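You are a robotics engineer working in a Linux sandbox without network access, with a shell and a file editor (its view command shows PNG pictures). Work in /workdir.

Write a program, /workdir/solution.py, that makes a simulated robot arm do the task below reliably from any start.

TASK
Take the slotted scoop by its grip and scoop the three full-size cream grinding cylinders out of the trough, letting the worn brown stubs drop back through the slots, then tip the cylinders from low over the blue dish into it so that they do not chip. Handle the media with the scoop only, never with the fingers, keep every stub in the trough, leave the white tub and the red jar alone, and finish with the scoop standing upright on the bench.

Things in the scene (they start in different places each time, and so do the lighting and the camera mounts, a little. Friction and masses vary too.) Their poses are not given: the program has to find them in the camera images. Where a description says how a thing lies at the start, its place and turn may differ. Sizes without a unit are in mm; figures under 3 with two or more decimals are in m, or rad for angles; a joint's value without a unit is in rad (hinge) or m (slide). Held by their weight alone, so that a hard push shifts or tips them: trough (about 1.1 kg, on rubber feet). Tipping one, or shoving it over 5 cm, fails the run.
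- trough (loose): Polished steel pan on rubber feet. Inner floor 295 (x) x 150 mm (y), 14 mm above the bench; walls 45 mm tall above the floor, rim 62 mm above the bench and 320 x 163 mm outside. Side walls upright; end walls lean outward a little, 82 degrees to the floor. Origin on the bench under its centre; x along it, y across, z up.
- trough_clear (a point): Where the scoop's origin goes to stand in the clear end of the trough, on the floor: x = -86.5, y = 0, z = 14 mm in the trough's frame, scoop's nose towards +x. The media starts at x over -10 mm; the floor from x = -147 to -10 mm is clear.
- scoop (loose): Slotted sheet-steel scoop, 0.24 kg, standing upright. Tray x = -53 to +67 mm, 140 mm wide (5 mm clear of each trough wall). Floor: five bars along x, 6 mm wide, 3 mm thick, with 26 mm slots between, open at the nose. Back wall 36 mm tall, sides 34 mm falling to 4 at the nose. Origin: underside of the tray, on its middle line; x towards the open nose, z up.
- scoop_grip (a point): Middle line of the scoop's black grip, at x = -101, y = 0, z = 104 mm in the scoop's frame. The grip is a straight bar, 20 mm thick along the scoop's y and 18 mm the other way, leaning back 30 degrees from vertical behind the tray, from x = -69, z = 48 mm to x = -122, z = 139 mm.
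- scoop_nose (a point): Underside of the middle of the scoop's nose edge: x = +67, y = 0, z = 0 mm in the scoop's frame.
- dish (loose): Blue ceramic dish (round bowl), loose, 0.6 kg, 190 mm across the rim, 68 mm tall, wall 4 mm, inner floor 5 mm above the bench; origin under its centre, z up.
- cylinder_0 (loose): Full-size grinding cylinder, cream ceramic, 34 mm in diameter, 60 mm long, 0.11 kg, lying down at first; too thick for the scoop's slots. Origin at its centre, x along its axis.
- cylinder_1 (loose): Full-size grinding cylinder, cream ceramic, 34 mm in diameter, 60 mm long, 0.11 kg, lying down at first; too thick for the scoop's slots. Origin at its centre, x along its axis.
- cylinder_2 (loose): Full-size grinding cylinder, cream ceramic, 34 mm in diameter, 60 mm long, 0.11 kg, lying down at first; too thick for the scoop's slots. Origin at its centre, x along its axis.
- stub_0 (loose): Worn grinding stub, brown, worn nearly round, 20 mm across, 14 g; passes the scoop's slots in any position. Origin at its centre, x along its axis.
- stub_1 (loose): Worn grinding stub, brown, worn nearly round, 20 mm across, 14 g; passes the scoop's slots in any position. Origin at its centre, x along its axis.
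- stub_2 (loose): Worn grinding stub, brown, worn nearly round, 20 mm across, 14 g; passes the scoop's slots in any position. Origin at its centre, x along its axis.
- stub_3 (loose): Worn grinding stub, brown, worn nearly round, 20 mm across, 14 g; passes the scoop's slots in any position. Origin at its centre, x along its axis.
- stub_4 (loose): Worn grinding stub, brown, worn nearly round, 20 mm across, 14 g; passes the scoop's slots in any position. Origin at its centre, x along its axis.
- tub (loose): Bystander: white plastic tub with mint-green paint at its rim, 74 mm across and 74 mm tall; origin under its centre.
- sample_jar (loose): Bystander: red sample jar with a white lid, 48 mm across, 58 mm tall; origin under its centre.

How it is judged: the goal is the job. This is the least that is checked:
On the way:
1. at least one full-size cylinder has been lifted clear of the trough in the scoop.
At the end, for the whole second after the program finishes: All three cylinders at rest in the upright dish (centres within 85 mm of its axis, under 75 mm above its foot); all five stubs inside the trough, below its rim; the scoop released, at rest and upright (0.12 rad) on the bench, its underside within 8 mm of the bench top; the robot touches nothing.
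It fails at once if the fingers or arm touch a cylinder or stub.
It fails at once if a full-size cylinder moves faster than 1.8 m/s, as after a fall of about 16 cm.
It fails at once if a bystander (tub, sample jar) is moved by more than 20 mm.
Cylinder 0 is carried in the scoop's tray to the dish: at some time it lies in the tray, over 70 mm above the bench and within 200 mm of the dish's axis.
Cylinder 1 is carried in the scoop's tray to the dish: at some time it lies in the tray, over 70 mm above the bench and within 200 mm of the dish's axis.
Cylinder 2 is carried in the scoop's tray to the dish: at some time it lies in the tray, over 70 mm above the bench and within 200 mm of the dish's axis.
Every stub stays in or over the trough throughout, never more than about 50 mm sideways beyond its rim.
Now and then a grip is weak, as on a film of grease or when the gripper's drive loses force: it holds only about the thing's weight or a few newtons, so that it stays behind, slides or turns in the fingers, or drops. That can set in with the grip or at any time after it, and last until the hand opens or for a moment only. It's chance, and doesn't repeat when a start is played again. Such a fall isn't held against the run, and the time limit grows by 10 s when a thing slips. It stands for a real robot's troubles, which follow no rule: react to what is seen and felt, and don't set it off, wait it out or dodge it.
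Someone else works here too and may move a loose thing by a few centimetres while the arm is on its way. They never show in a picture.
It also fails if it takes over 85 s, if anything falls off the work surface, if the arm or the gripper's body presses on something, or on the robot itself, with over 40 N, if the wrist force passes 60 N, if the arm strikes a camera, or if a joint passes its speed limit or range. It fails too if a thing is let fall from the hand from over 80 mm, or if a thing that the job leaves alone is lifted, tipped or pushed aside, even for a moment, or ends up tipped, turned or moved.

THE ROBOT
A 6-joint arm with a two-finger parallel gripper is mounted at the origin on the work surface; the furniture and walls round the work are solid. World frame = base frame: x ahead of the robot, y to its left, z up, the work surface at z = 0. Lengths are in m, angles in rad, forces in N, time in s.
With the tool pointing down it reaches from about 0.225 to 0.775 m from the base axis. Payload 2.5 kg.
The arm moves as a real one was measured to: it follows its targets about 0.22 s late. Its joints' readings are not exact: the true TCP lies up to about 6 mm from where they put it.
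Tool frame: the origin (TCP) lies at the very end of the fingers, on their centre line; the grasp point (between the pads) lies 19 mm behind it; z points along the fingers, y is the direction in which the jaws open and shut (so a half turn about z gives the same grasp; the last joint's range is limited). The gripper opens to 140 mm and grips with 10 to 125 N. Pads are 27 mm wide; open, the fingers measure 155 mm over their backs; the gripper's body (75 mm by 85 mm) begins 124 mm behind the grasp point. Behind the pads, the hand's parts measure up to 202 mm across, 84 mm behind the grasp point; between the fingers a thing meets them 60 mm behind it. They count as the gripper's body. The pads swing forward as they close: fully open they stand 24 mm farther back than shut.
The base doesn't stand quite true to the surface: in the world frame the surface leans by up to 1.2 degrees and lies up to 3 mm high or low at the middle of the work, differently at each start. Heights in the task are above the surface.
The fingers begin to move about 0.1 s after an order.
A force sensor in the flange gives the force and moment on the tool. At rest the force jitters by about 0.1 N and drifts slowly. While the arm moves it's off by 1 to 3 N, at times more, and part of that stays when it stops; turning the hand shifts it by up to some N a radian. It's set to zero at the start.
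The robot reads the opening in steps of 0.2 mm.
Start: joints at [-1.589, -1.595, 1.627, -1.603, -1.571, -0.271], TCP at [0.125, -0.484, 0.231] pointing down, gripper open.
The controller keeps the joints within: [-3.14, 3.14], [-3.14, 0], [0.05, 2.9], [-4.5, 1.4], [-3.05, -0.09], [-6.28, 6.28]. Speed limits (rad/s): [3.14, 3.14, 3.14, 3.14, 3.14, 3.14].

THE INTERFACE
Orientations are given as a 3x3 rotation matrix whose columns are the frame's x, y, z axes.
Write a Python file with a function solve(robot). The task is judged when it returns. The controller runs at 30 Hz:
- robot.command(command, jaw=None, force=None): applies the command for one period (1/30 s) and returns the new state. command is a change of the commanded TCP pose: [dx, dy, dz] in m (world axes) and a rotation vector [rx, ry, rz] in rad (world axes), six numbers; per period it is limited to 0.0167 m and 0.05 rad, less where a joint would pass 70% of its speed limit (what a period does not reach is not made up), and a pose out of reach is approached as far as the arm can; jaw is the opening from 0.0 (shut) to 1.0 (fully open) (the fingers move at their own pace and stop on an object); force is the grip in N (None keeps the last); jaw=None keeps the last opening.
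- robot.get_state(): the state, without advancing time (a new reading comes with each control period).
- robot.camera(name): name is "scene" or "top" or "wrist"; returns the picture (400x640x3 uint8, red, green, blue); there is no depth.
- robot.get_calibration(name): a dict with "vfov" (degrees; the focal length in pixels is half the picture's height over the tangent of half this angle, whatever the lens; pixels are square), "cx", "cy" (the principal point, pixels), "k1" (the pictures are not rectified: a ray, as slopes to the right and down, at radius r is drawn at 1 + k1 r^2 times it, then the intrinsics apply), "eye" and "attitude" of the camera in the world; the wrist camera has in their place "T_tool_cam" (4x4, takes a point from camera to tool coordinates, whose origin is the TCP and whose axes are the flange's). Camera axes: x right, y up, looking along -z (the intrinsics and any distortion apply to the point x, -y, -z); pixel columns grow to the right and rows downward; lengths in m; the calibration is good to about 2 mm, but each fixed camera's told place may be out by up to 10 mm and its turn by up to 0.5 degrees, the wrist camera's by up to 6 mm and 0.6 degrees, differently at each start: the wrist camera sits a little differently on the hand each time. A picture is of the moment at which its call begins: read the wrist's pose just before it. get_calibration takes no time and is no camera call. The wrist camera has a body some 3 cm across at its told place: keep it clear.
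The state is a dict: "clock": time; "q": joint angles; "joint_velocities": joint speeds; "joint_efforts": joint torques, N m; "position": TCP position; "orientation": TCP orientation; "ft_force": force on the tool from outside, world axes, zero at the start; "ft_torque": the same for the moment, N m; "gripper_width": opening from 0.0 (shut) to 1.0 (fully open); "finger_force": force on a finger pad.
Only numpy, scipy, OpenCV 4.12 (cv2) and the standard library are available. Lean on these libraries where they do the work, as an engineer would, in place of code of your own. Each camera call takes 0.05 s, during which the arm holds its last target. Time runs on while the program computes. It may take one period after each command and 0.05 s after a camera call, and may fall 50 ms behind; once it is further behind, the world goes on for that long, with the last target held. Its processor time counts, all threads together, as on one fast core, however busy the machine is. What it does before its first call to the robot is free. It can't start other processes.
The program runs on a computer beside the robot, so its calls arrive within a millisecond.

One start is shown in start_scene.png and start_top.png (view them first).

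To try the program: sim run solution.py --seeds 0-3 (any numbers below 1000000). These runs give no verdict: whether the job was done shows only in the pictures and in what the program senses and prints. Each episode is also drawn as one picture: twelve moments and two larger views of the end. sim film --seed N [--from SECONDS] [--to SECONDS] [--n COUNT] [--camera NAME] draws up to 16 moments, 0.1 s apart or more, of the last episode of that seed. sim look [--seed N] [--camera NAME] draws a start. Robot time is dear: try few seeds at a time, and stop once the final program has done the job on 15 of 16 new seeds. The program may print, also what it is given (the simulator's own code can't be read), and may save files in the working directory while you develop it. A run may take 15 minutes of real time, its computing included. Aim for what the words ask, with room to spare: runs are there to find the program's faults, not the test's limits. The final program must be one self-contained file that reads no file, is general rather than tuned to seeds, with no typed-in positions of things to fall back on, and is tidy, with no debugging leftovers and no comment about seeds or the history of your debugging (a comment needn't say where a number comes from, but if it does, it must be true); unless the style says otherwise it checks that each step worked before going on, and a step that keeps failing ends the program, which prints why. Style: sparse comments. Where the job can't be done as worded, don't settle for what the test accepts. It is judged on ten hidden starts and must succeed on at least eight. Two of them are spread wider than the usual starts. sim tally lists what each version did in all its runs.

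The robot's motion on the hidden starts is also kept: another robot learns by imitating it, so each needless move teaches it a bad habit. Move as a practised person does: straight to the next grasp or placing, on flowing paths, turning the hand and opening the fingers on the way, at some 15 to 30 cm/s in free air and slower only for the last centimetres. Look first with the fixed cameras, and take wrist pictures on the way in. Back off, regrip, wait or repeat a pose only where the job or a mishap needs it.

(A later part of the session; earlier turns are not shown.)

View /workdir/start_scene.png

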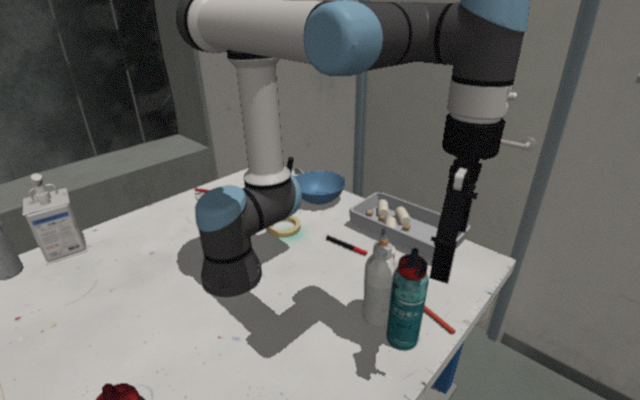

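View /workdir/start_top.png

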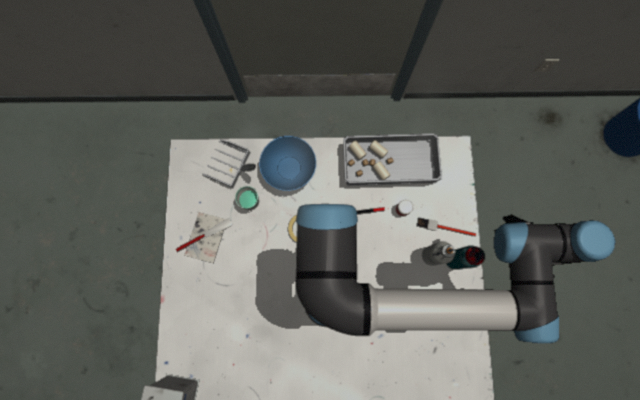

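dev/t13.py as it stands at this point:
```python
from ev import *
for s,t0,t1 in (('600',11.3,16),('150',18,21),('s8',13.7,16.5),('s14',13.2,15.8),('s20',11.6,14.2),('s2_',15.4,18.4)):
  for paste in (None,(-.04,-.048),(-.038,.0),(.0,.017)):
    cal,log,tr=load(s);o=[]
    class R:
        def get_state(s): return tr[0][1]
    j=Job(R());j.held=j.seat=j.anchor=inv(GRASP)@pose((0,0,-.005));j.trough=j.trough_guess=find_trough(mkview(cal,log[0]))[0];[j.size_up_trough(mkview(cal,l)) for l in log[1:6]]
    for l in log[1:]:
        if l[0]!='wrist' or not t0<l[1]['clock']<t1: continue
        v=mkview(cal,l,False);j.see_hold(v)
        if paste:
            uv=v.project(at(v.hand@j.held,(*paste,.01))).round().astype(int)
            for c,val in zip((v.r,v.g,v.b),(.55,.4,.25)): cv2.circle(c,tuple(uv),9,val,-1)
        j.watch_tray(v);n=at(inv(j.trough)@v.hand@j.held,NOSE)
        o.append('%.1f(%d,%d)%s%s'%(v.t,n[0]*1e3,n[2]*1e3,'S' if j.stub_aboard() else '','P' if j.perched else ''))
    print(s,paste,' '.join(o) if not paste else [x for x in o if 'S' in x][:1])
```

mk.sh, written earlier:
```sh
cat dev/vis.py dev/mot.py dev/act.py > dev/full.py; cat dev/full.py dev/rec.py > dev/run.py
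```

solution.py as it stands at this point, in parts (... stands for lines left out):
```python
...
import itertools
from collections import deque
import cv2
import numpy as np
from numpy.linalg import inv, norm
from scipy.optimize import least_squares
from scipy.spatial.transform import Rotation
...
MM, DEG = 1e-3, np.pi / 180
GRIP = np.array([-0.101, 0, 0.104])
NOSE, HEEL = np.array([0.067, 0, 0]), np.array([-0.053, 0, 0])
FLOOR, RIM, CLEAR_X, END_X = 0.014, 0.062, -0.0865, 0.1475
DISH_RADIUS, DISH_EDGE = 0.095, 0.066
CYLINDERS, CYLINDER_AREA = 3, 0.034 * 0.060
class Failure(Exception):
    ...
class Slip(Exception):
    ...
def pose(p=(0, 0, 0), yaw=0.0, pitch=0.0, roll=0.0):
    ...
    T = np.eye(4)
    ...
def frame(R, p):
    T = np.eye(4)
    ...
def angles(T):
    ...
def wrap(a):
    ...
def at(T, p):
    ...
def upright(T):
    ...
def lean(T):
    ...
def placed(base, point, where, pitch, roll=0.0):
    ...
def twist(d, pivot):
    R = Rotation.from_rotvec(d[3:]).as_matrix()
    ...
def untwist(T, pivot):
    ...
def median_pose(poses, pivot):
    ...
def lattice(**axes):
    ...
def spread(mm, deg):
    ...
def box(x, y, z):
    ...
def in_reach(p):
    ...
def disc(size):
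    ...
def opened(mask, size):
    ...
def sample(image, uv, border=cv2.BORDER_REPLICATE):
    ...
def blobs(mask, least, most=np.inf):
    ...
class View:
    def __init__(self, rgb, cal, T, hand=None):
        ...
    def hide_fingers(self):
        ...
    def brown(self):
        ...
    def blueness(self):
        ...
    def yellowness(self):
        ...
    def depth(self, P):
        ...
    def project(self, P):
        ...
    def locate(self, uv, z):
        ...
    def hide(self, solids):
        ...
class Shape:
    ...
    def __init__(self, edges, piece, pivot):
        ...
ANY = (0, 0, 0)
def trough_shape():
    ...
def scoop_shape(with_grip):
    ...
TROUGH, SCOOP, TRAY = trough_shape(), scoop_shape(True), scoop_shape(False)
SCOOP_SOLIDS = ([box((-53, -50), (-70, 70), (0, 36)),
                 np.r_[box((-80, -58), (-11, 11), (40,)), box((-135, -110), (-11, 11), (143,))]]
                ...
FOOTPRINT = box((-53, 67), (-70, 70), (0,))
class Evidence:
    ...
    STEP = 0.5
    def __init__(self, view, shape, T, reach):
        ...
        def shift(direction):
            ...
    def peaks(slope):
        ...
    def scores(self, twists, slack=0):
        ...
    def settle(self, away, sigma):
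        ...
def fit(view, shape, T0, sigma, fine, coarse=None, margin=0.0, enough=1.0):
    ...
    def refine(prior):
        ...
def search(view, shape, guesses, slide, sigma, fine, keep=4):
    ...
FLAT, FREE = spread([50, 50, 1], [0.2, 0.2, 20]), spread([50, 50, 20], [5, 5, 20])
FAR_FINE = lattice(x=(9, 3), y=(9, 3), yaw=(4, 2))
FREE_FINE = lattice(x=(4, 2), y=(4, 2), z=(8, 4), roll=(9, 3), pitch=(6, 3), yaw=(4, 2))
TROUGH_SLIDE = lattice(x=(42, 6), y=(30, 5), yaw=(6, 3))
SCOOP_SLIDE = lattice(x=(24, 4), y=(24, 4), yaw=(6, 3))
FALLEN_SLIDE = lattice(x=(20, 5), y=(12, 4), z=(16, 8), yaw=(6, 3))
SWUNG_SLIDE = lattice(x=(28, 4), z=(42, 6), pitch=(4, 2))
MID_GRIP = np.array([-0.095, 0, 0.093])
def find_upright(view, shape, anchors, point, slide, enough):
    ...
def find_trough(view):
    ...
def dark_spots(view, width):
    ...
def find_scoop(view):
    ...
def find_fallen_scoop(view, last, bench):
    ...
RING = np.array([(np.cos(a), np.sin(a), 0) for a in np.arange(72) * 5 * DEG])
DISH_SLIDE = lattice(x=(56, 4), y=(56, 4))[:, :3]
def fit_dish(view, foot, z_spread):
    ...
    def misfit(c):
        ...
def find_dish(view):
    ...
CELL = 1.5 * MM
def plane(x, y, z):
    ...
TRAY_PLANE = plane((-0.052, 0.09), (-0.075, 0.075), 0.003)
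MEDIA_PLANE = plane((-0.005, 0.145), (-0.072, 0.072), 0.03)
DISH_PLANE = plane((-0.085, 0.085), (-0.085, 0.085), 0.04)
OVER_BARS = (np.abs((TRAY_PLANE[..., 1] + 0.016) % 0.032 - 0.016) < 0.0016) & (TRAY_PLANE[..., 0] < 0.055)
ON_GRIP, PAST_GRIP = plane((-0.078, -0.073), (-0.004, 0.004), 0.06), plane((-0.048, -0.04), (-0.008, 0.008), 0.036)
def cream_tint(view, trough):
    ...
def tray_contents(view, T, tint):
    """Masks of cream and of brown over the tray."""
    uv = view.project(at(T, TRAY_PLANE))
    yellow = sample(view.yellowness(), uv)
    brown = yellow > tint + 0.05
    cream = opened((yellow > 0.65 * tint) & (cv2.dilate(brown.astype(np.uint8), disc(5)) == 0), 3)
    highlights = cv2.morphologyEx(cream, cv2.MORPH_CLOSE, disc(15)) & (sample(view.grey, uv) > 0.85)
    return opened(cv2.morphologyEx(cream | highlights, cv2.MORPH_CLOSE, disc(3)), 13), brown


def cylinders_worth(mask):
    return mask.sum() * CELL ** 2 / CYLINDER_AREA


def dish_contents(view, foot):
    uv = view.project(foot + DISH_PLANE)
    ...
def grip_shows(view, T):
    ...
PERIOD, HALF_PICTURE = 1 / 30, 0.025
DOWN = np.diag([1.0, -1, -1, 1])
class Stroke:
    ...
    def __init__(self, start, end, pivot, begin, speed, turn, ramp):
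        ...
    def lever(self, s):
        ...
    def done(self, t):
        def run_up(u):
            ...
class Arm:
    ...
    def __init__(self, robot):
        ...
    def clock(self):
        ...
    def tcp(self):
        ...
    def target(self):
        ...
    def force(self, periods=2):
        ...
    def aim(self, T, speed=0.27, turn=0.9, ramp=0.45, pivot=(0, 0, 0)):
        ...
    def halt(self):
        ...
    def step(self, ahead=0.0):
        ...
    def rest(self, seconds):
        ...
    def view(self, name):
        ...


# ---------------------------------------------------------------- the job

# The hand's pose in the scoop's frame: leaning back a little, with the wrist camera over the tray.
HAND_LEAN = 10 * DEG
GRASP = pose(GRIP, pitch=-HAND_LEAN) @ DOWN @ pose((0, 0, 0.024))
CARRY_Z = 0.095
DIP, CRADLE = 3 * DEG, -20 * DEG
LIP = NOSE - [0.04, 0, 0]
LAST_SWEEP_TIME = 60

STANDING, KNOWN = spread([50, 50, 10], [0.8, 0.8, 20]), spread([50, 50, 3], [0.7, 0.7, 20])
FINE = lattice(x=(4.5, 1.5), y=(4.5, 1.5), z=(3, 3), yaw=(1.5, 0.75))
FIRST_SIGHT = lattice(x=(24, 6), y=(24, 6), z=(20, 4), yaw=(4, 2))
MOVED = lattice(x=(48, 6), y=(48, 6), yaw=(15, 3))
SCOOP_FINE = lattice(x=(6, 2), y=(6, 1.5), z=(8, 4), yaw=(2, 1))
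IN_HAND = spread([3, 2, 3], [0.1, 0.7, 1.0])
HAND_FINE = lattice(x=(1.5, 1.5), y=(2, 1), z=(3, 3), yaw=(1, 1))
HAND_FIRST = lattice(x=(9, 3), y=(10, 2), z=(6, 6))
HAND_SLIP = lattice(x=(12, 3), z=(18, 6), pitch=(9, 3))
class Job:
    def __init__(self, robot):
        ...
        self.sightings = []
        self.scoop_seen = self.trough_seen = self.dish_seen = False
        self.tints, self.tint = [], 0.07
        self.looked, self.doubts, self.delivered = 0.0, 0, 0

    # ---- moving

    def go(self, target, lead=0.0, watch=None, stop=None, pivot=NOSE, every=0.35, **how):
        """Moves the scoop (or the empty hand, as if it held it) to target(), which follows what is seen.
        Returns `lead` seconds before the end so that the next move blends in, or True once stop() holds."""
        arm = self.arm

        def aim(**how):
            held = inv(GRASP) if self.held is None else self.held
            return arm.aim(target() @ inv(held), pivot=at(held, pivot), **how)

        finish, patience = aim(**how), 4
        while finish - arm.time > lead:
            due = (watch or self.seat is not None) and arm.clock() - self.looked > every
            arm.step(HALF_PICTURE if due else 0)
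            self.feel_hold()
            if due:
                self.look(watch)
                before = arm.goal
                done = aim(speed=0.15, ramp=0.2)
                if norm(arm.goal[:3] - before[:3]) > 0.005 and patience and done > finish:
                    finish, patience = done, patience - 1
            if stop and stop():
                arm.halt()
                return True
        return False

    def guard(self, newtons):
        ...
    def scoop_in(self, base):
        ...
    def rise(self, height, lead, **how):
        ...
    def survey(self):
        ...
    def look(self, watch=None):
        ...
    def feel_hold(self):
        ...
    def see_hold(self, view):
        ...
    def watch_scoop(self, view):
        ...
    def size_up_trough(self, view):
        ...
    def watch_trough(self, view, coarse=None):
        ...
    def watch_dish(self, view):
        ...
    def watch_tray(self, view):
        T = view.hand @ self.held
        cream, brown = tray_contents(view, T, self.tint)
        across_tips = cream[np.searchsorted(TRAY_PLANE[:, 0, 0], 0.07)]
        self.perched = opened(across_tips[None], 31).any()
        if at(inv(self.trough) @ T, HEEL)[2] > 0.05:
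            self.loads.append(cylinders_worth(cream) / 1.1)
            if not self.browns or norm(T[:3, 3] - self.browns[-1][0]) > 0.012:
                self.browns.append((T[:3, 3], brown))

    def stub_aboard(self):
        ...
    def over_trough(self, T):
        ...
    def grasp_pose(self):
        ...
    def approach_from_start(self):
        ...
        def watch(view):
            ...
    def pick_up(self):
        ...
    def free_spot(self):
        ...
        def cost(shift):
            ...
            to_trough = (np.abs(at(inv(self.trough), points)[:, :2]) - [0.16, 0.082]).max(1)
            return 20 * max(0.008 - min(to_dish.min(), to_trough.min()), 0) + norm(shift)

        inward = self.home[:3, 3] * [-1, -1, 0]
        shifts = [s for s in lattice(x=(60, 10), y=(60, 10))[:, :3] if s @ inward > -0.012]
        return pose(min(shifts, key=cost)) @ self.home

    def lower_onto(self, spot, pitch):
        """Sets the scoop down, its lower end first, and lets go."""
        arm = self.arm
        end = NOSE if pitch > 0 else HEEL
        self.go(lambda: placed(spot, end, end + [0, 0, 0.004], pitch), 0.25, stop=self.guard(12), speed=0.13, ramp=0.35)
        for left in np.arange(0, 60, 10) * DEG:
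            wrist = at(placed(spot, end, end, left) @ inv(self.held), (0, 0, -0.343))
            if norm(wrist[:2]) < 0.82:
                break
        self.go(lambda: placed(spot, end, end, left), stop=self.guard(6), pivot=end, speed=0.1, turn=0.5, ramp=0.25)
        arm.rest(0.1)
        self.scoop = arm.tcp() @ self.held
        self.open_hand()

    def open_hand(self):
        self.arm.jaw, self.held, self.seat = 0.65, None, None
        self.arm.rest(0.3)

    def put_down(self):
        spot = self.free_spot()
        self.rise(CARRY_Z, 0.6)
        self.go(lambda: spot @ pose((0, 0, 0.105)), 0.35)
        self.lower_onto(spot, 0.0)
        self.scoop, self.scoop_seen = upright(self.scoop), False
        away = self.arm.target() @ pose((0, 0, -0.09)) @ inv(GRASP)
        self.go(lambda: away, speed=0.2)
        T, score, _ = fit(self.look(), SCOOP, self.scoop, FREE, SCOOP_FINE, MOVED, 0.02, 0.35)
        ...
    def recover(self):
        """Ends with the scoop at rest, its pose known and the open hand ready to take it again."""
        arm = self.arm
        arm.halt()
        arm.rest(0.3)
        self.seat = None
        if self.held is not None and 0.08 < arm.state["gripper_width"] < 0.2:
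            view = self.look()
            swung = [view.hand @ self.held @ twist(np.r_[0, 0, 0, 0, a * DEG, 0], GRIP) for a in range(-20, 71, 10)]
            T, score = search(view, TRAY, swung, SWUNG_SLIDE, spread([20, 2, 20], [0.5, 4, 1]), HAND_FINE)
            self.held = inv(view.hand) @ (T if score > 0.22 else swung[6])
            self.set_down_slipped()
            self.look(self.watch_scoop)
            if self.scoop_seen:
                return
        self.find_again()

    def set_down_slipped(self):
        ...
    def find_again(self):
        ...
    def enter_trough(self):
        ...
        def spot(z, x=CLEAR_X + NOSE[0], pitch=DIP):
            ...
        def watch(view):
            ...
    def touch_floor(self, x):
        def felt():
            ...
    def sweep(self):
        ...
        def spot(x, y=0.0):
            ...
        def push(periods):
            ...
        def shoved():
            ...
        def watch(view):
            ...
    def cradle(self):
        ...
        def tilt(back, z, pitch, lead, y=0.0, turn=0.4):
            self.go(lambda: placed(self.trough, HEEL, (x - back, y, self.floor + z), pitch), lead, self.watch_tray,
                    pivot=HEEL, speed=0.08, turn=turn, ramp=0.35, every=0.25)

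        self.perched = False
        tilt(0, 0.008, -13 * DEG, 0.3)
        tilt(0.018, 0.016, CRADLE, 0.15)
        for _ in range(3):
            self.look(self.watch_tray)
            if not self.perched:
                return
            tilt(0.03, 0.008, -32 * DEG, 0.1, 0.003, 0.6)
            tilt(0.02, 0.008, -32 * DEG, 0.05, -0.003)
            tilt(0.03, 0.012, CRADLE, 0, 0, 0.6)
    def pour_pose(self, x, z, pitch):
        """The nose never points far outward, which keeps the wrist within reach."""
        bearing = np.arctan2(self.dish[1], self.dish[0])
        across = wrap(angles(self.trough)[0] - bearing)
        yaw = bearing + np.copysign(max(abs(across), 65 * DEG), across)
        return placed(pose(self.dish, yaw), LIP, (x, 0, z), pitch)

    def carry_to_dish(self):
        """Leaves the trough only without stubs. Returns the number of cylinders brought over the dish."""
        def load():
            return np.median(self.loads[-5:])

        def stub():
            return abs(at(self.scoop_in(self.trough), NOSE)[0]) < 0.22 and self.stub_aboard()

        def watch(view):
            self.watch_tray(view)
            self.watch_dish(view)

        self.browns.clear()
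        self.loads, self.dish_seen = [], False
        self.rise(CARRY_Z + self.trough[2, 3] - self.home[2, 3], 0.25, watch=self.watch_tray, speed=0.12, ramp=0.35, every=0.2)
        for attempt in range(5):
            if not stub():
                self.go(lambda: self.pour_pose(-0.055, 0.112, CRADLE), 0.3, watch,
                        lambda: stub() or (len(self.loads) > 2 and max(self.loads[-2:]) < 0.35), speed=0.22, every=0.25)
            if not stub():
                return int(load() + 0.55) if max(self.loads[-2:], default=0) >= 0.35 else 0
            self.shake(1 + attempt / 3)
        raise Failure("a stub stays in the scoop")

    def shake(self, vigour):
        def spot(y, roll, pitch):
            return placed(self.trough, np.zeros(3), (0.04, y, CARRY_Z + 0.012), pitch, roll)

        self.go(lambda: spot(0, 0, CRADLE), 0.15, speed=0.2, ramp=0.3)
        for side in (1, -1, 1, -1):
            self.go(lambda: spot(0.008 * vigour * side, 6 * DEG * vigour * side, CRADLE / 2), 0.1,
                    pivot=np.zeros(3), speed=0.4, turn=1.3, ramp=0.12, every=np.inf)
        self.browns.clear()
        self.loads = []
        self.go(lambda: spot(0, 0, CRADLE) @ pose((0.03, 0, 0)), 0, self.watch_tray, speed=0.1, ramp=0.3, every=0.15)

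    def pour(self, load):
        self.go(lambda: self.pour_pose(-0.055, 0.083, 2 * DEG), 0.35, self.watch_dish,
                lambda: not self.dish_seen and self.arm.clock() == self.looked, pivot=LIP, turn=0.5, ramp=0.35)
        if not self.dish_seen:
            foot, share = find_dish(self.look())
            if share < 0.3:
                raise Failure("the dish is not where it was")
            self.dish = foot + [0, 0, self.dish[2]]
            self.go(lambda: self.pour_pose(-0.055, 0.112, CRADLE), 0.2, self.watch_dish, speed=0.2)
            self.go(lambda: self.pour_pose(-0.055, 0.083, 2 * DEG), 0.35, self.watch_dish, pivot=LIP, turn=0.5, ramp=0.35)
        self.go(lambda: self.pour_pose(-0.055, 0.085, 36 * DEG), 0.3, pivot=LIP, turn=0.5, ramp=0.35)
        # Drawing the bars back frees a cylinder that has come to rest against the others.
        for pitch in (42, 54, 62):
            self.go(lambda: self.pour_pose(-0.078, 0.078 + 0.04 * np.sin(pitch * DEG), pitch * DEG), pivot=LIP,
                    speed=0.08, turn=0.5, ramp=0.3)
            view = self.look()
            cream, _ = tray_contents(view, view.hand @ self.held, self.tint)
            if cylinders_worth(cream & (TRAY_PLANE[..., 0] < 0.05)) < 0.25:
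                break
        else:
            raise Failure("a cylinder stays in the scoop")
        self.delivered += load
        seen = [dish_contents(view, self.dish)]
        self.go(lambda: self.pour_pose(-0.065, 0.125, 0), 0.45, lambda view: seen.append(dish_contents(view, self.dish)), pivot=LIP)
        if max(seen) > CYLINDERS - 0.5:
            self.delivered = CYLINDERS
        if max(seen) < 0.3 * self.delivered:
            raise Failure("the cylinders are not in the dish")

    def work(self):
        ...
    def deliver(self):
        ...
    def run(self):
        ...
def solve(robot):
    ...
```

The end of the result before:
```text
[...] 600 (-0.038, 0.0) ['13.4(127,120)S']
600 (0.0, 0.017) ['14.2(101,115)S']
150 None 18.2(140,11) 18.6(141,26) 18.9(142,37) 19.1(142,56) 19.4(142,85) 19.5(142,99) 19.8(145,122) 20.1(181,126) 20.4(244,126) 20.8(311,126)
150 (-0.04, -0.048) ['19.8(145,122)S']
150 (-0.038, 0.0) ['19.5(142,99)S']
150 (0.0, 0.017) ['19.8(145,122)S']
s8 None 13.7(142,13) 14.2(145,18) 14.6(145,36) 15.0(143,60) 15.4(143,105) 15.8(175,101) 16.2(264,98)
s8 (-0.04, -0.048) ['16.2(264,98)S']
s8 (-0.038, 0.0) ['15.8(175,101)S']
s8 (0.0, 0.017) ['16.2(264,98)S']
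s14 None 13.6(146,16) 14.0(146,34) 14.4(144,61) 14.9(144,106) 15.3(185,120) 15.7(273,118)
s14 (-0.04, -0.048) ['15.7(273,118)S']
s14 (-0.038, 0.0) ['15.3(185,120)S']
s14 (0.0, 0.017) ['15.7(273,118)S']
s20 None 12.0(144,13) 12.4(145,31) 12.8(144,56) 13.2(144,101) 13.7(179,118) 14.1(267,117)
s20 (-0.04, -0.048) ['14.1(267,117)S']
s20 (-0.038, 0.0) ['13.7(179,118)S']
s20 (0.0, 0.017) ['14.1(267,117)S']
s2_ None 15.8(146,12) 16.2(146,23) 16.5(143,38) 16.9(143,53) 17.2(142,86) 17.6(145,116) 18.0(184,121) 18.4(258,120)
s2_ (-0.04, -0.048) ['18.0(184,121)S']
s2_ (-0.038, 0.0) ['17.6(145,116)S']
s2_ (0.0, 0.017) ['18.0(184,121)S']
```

```bash
cd /workdir; cat > dev/ed.py <<'E'
s=open('/workdir/solution.py').read()
def rep(a,b):
    global s
    assert s.count(a)==1,(s.count(a),a)
    s=s.replace(a,b)
def block(a,b,new):
    global s
    i=s.index(a); j=s.index(b,i); s=s[:i]+new+s[j:]
def save(): open('/workdir/solution.py','w').write(s)
E
python3 - <<'E'
import sys; sys.path.insert(0,'dev')
from ed import *
rep("brown = yellow > tint + 0.05","brown = yellow > max(tint, np.percentile(yellow, 85)) + 0.05")
block('    def carry_to_dish','    def pour(','''    def carry_to_dish(self):
        """Leaves the trough only without stubs. Returns the number of cylinders brought over the dish."""
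        def empty():
            return len(self.loads) > 2 and max(self.loads[-2:]) < 0.35

        def watch(view):
            self.watch_tray(view)
            self.watch_dish(view)

        self.browns.clear()
        self.loads, self.dish_seen = [], False
        self.rise(CARRY_Z + self.trough[2, 3] - self.home[2, 3], 0.25, watch=self.watch_tray, speed=0.12, ramp=0.35, every=0.2)
        for pitch in (-10, -2, 5, 14, None):
            if not self.stub_aboard():
                self.go(lambda: self.pour_pose(-0.055, 0.112, CRADLE), 0.3, watch, lambda: self.stub_aboard() or empty(),
                        speed=0.22, every=0.25)
            if not self.stub_aboard():
                return 0 if empty() or not self.loads else max(1, int(np.median(self.loads[-5:]) + 0.55))
            if pitch is None:
                raise Failure("a stub stays in the scoop")
            self.shake(pitch * DEG)

    def shake(self, pitch):
        """Sieves over the middle of the trough; the lower the nose, the less the cylinders pinch a stub."""
        def spot(x, y, pitch, roll=0.0):
            return placed(self.trough, np.zeros(3), (x, y, 0.095 - 0.04 * np.sin(min(pitch, 0))), pitch, roll)

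        self.go(lambda: spot(0, 0, CRADLE), 0.15, speed=0.2, ramp=0.3)
        for side in (1, -1, 1, -1):
            self.go(lambda: spot(0, 0.012 * side, pitch, 9 * DEG * side), 0.06, pivot=np.zeros(3), speed=0.4, turn=1.3,
                    ramp=0.12, every=np.inf)
        self.go(lambda: spot(0, 0, CRADLE), 0.1, ramp=0.25)
        self.browns.clear()
        self.loads = []
        self.go(lambda: spot(0.07, 0, CRADLE), 0.25, self.watch_tray, speed=0.1, ramp=0.3, every=0.15)

''')
save()
E
sh mk.sh; sim run dev/run.py --seeds 23,40,11,45
```

```text
seed 23: ran (29.02 s, 0.22 s of it while the program computed)
  peaks (forces smoothed over 0.04 s; joint_speed as a share of its limit): {'wrist_N': 18.18, 'joint_speed': 0.33}; upsets: ['scoop was moved 27 mm at 2.7 s']
  printed:
    8.77 enter_trough 0.011
    11.62 sweep [143.   -0.6  13.1  -0.1   3.1  -0.2]
    13.00 cradle
    17.30 shake
    20.22 carry_to_dish 3.0 [2.415 2.43  2.466 2.528 2.571 2.612 2.556 2.675 2.729 2.745 2.742 2.758 2.823]
    Done: the cylinders are in the dish and the scoop stands on the bench.
    dish [1.38, 1.3, 2.35] final [491.7 105.2   9.8  73.5  -0.2  -1.1] 0.44 0.955
    /workdir/data/r_165_20106
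seed 40: ran (25.32 s, 0.06 s of it while the program computed)
  peaks (forces smoothed over 0.04 s; joint_speed as a share of its limit): {'wrist_N': 34.3, 'joint_speed': 0.3}
  printed:
    9.96 enter_trough 0.012
    12.81 sweep [141.8  -0.7  13.2  -0.    3.   -0. ]
    14.19 cradle
    16.39 carry_to_dish 3.0 [2.933 2.901 2.916 2.981 2.952]
    Done: the cylinders are in the dish and the scoop stands on the bench.
    dish [2.13, 2.09, 2.48] final [461.  380.4  -3.1  79.7  -1.3   0.5] 0.373 0.955
    /workdir/data/r_462_20156
seed 11: ran (24.1 s, 0.12 s of it while the program computed)
  peaks (forces smoothed over 0.04 s; joint_speed as a share of its limit): {'wrist_N': 15.2, 'joint_speed': 0.33}
  printed:
    9.37 enter_trough 0.011
    12.22 sweep [141.2  -0.6  13.   -0.    3.1   0. ]
    13.60 cradle
    15.20 carry_to_dish 3.0 [2.859 2.772 2.802]
    Done: the cylinders are in the dish and the scoop stands on the bench.
    dish [1.21, 1.02, 2.75] final [438.5 371.5  -2.3  68.6   2.3  -0.8] 0.45 0.955
    /workdir/data/r_768_20124
seed 45: ran (25.1 s, 0.08 s of it while the program computed)
  peaks (forces smoothed over 0.04 s; joint_speed as a share of its limit): {'wrist_N': 7.67, 'joint_speed': 0.29}
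  printed:
    10.02 enter_trough 0.009
    12.87 sweep [142.1  -0.3  11.6  -0.    3.1   0. ]
    14.25 cradle
    15.98 carry_to_dish 3.0 [2.949 2.925 2.936]
    Done: the cylinders are in the dish and the scoop stands on the bench.
    dish [1.65, 1.49, 2.36] final [457.5 366.4   2.6  95.2   1.8  -0.1] 0.472 0.955
    /workdir/data/r_112_20077
seed 11 drawn, picture: /workdir/pics/film_17_11.png
seed 23 drawn, picture: /workdir/pics/film_17_23.png
seed 40 drawn, picture: /workdir/pics/film_17_40.png
seed 45 drawn, picture: /workdir/pics/film_17_45.png
4 run
```

```bash
cd /workdir; python3 dev/plot.py 165 11 23 24; cp m.png m1.png; python3 dev/plot.py 462 3 25 18
```

View /workdir/m1.png

View /workdir/m.png

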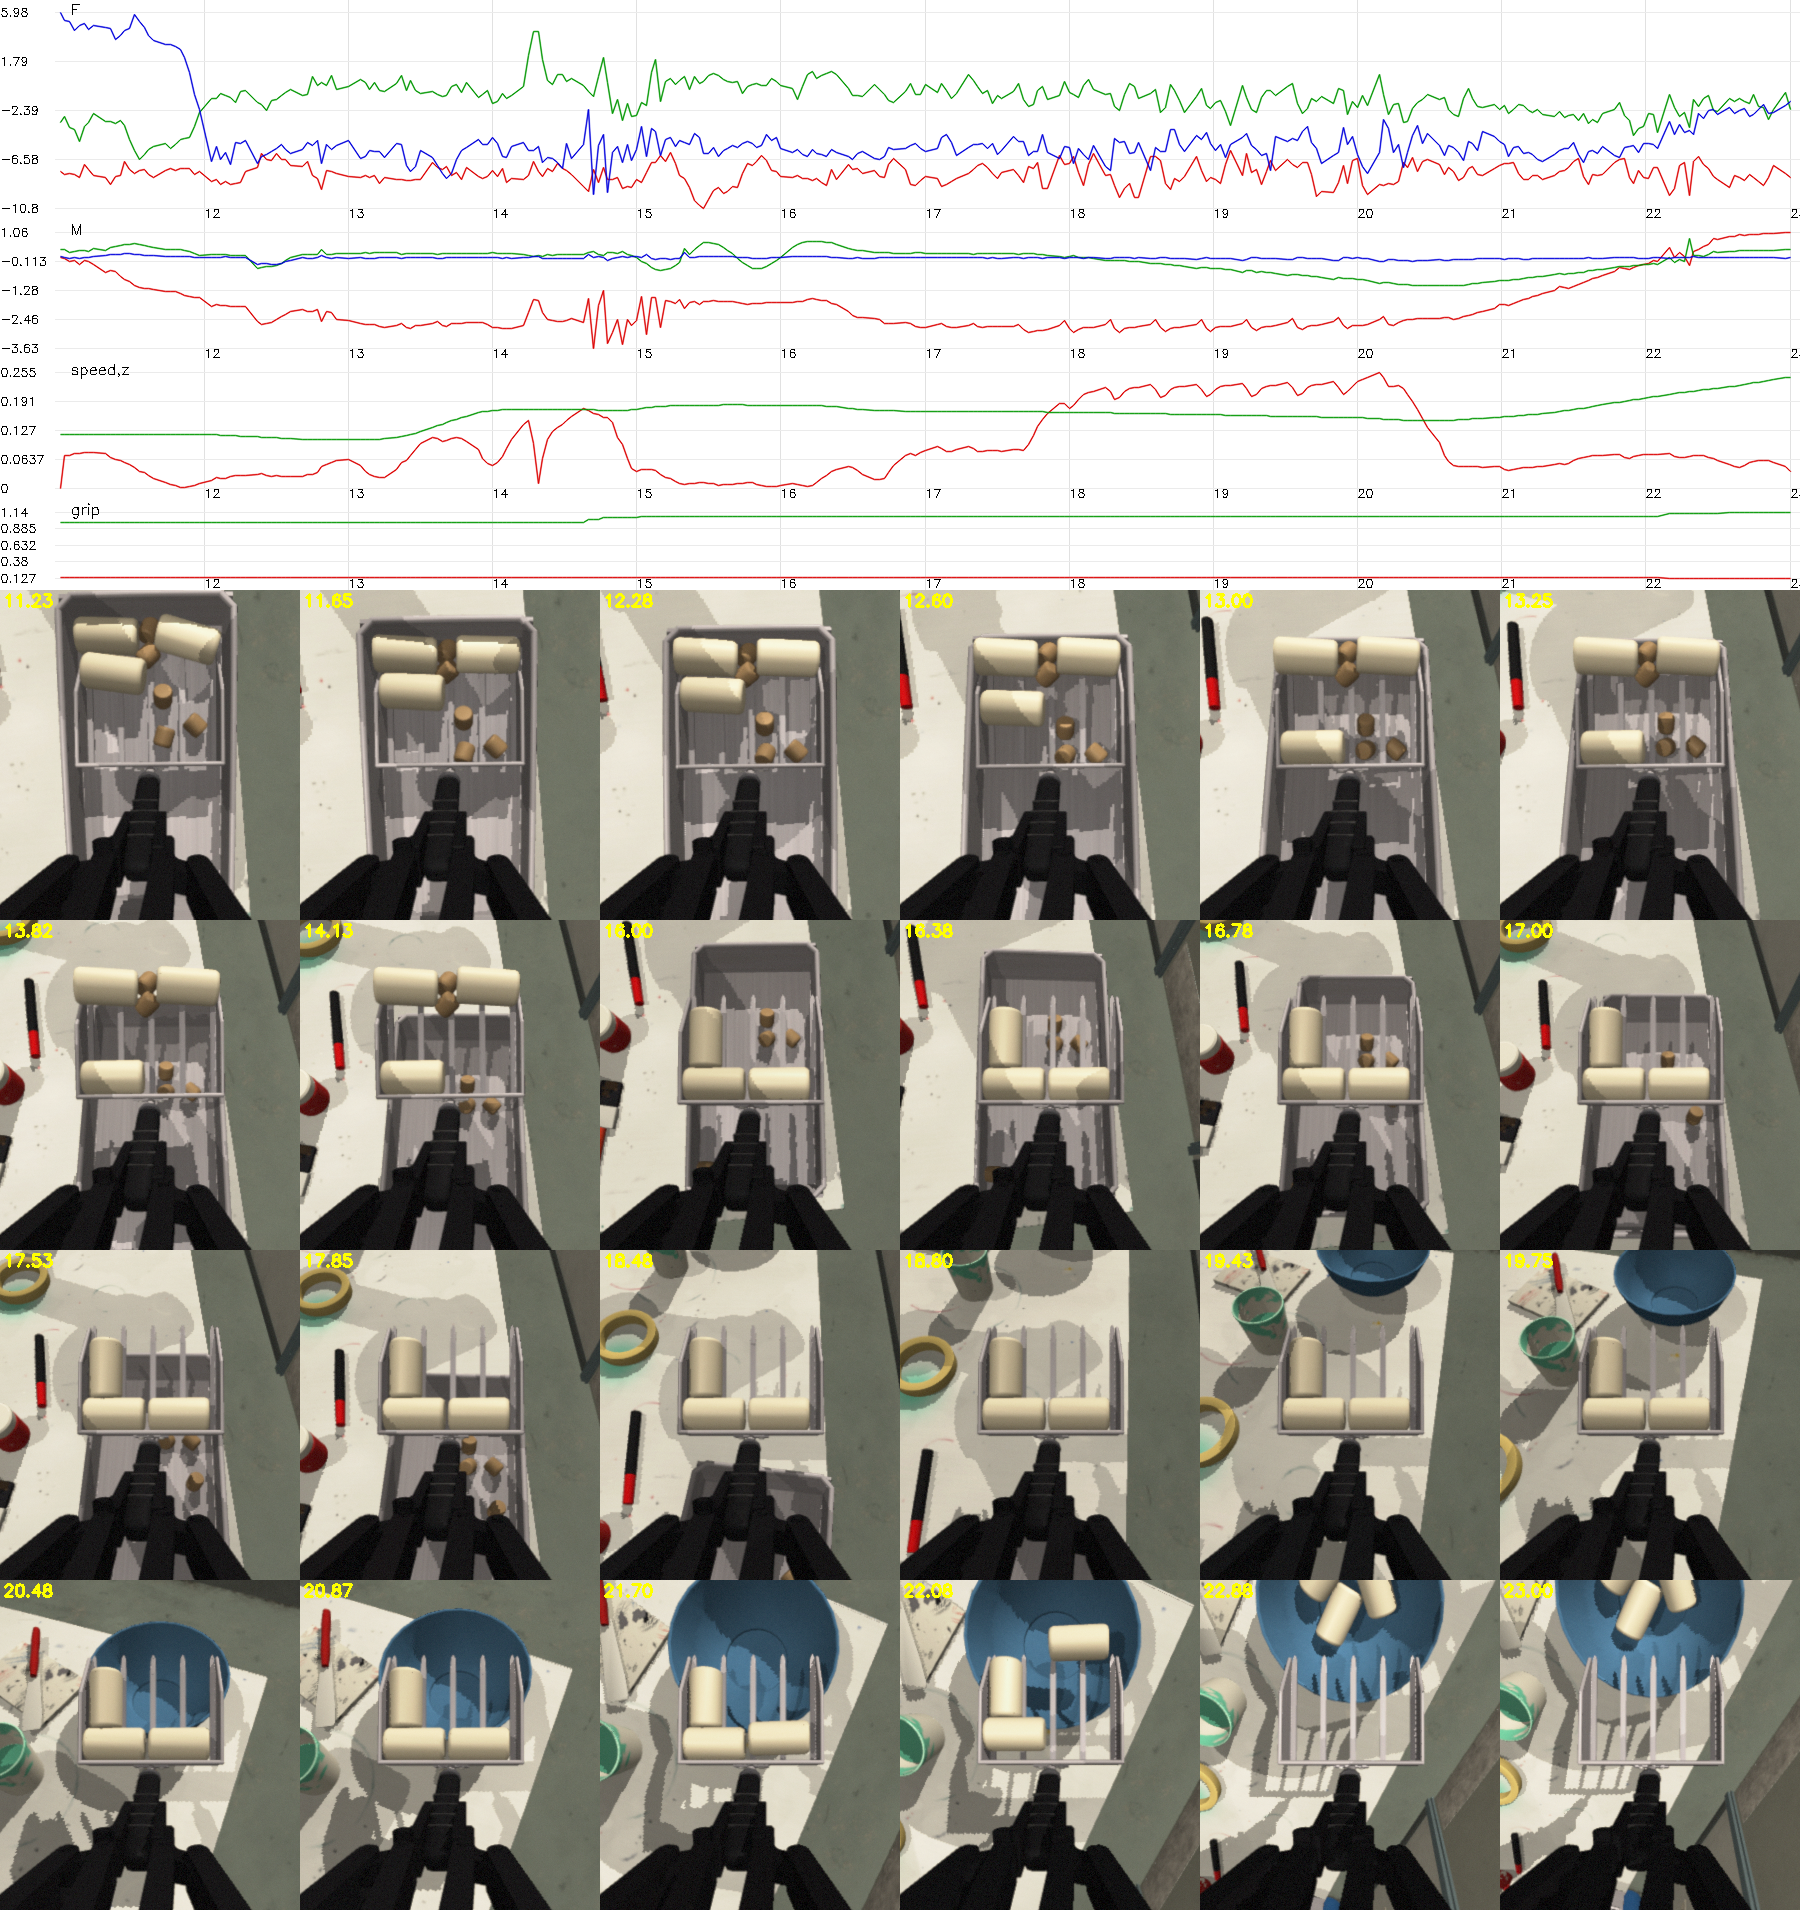

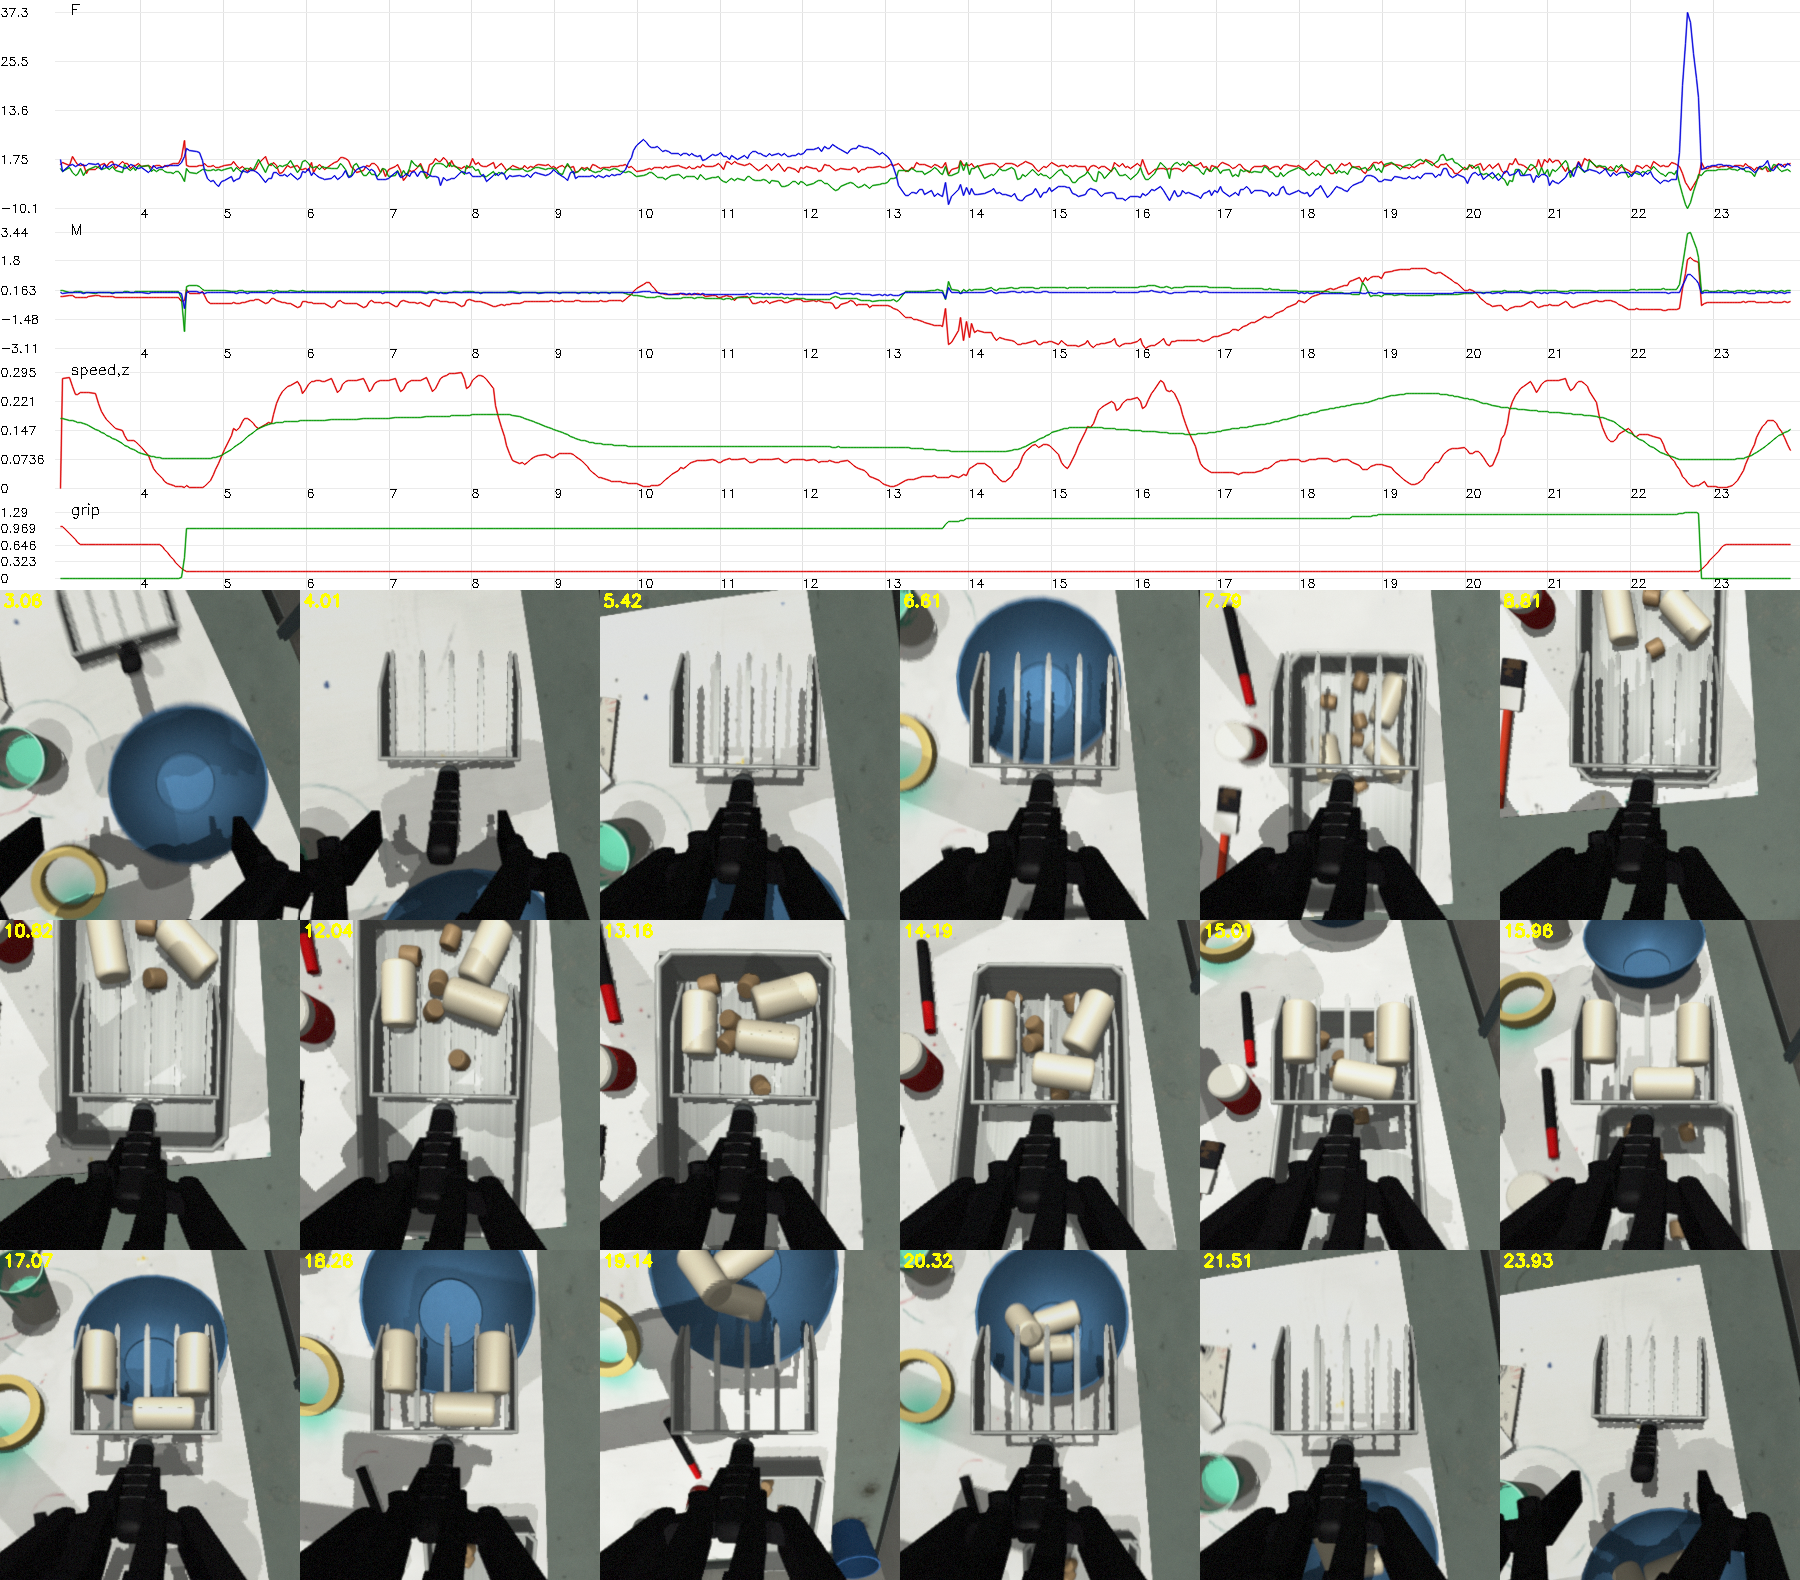

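```bash
cd /workdir; grep see_hold data/r_462_20156.txt | awk 'NR%4==1' | cut -c1-90; python3 - <<'E'
import sys; sys.path.insert(0,'dev')
from ed import *
rep('''        across_tips = cream[np.searchsorted(TRAY_PLANE[:, 0, 0], 0.07)]
        self.perched = opened(across_tips[None], 31).any()
''','''        self.perched = across_tips(cream)
''')
rep('''def cylinders_worth(mask):''','''def across_tips(cream):
    """Whether a cylinder lies crosswise on the very tips of the bars."""
    row = cream[np.searchsorted(TRAY_PLANE[:, 0, 0], NOSE[0] + 0.004)]
    return np.convolve(row, np.ones(30)).max() == 30


def cylinders_worth(mask):''')
rep('''            tilt(0.03, 0.008, -32 * DEG, 0.1, 0.003, 0.6)
            tilt(0.02, 0.008, -32 * DEG, 0.05, -0.003)
''','''            tilt(0.025, 0.008, -36 * DEG, 0.1, 0.002)
            tilt(0.012, 0.008, -36 * DEG, 0, -0.002)
''')
block('    def halt','    def step','''    def halt(self, gently=False):
        """Stops where the hand is, not where its target has got to, or gently halfway between the two."""
        T = self.tcp()
        behind = np.r_[T[:3, 3] - self.now[:3], wrap(angles(T @ DOWN) - self.now[3:])]
        self.strokes, self.goal = [], self.now + behind * (0.4 if gently else 1)

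''')
rep("pivot=NOSE, every=0.35, **how):","pivot=NOSE, every=0.35, gently=False, **how):")
rep('''                arm.halt()
                return True''','''                arm.halt(gently)
                return True''')
rep('''lambda: self.stub_aboard() or empty(),
                        speed=0.22, every=0.25)''','''lambda: self.stub_aboard() or empty(),
                        speed=0.22, every=0.25, gently=True)''')
rep("        arm.halt()\n        arm.rest(0.3)","        arm.halt(gently=True)\n        arm.rest(0.3)")
block('    def lower_onto','    def open_hand','''    def lower_onto(self, spot, pitch):
        """Sets the scoop down, its lower end first, and lets go."""
        arm = self.arm
        end = NOSE if pitch > 0 else HEEL

        def tilted(z, pitch):
            return placed(spot, end, end + [0, 0, z], pitch)

        def reachable(pitch):
            return norm(at(tilted(0, pitch) @ inv(self.held), WRIST)[:2]) < 0.82

        landed = self.guard(4)
        if at(inv(spot) @ arm.target() @ self.held, end)[2] > 0.012:
            self.go(lambda: tilted(0.011, pitch), 0.3, stop=self.guard(8), speed=0.14, ramp=0.35)
        if abs(pitch) > 2 * DEG:
            pitch = next(filter(reachable, np.arange(0, pitch, 5 * DEG)), max(pitch, 0))
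            self.go(lambda: tilted(0.004, pitch), 0.1, stop=self.guard(8), pivot=end, speed=0.1, turn=0.5, ramp=0.25)
        self.go(lambda: tilted(-0.008, pitch), stop=landed, speed=0.02, ramp=0.15, every=np.inf)
        self.scoop = arm.tcp() @ self.held
        self.open_hand()

''')
rep("CARRY_Z = 0.095\n","WRIST = (0, 0, -0.343)\nCARRY_Z = 0.095\n")
rep("max(seen) > CYLINDERS - 0.5","max(seen) > CYLINDERS - 0.7")
save()
E
sed -i "s/(('600',11.3,16).*/(('165',11.3,17.5),('462',13,16),('768',12.3,15),('112',13,16),('150',18,21),('600',11.3,14),('s8',13.7,16.5),('s14',13.2,15.8)):/; s/for paste in (None,.*/for paste in (None,):/" dev/t13.py; python3 dev/t13.py
```

```text
4.59 see_hold [ 0.634  4.684  1.618  0.035  0.255 -0.885] 0.347 0.0
6.22 see_hold [ 0.804  4.907  1.749  0.048  0.729 -1.087] 0.53 0.0
7.79 see_hold [ 0.777  5.021  1.753  0.049  0.617 -1.183] 0.467 0.0
9.99 see_hold [ 0.895  5.018  1.9    0.042  0.518 -1.143] 0.387 0.0
11.62 see_hold [ 0.92   4.601  2.261  0.046  0.444 -1.019] 0.383 0.0
13.16 see_hold [ 0.681  4.551  2.421  0.044  0.398 -1.002] 0.392 0.0
14.19 see_hold [2.108 3.773 5.564 0.135 6.119 0.147] 0.499 0.0
15.32 see_hold [1.858 3.822 5.534 0.138 5.971 0.131] 0.494 0.0
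16.66 see_hold [1.932 3.645 5.668 0.139 6.02  0.183] 0.482 0.0
18.26 see_hold [2.092 3.767 5.771 0.14  6.157 0.161] 0.426 0.0
19.52 see_hold [-6.508  3.867 -0.006  0.125  2.814  0.085] 0.454 0.0
21.12 see_hold [-6.613  3.938 -0.225  0.126  3.007  0.102] 0.45 0.0
165 None 11.7(144,11)P 12.0(146,13)P 12.3(147,25) 12.6(147,40) 12.9(139,55) 13.0(135,60)P 13.2(127,69)P 13.5(126,86)P 13.8(125,120)P 14.1(138,135)SP 14.6(129,135)SP 16.0(67,113) 16.4(61,108) 16.6(60,115) 16.8(66,123) 17.0(84,132) 17.2(103,135)
462 None 13.2(139,12) 13.5(141,23) 13.8(141,38) 14.1(129,44) 14.2(124,46) 14.4(118,57) 14.7(119,83) 15.0(119,120) 15.3(132,134) 15.6(186,132) 16.0(253,127)
768 None 12.6(139,14) 12.9(139,25) 13.2(139,40) 13.5(130,56) 13.6(126,61) 13.8(119,70) 14.1(117,88) 14.4(117,122) 14.7(134,134)
112 None 13.2(143,12)P 13.5(145,23)P 13.8(145,38)P 14.2(136,54) 14.2(132,59) 14.5(125,68) 14.8(123,85) 15.1(123,120) 15.4(141,133) 15.7(200,130)
150 None 18.2(140,11)P 18.6(141,26)P 18.9(142,37)P 19.1(142,56) 19.4(142,85) 19.5(142,99) 19.8(145,122) 20.1(181,126) 20.4(244,126) 20.8(311,126)
600 None 11.7(139,10) 12.1(141,26) 12.4(142,38) 12.6(142,62) 12.9(141,87) 12.9(140,96) 13.4(127,120)
s8 None 13.7(142,13)P 14.2(145,18) 14.6(145,36) 15.0(143,60) 15.4(143,105) 15.8(175,101) 16.2(264,98)
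s14 None 13.6(146,16) 14.0(146,34) 14.4(144,61) 14.9(144,106) 15.3(185,120) 15.7(273,118)
```

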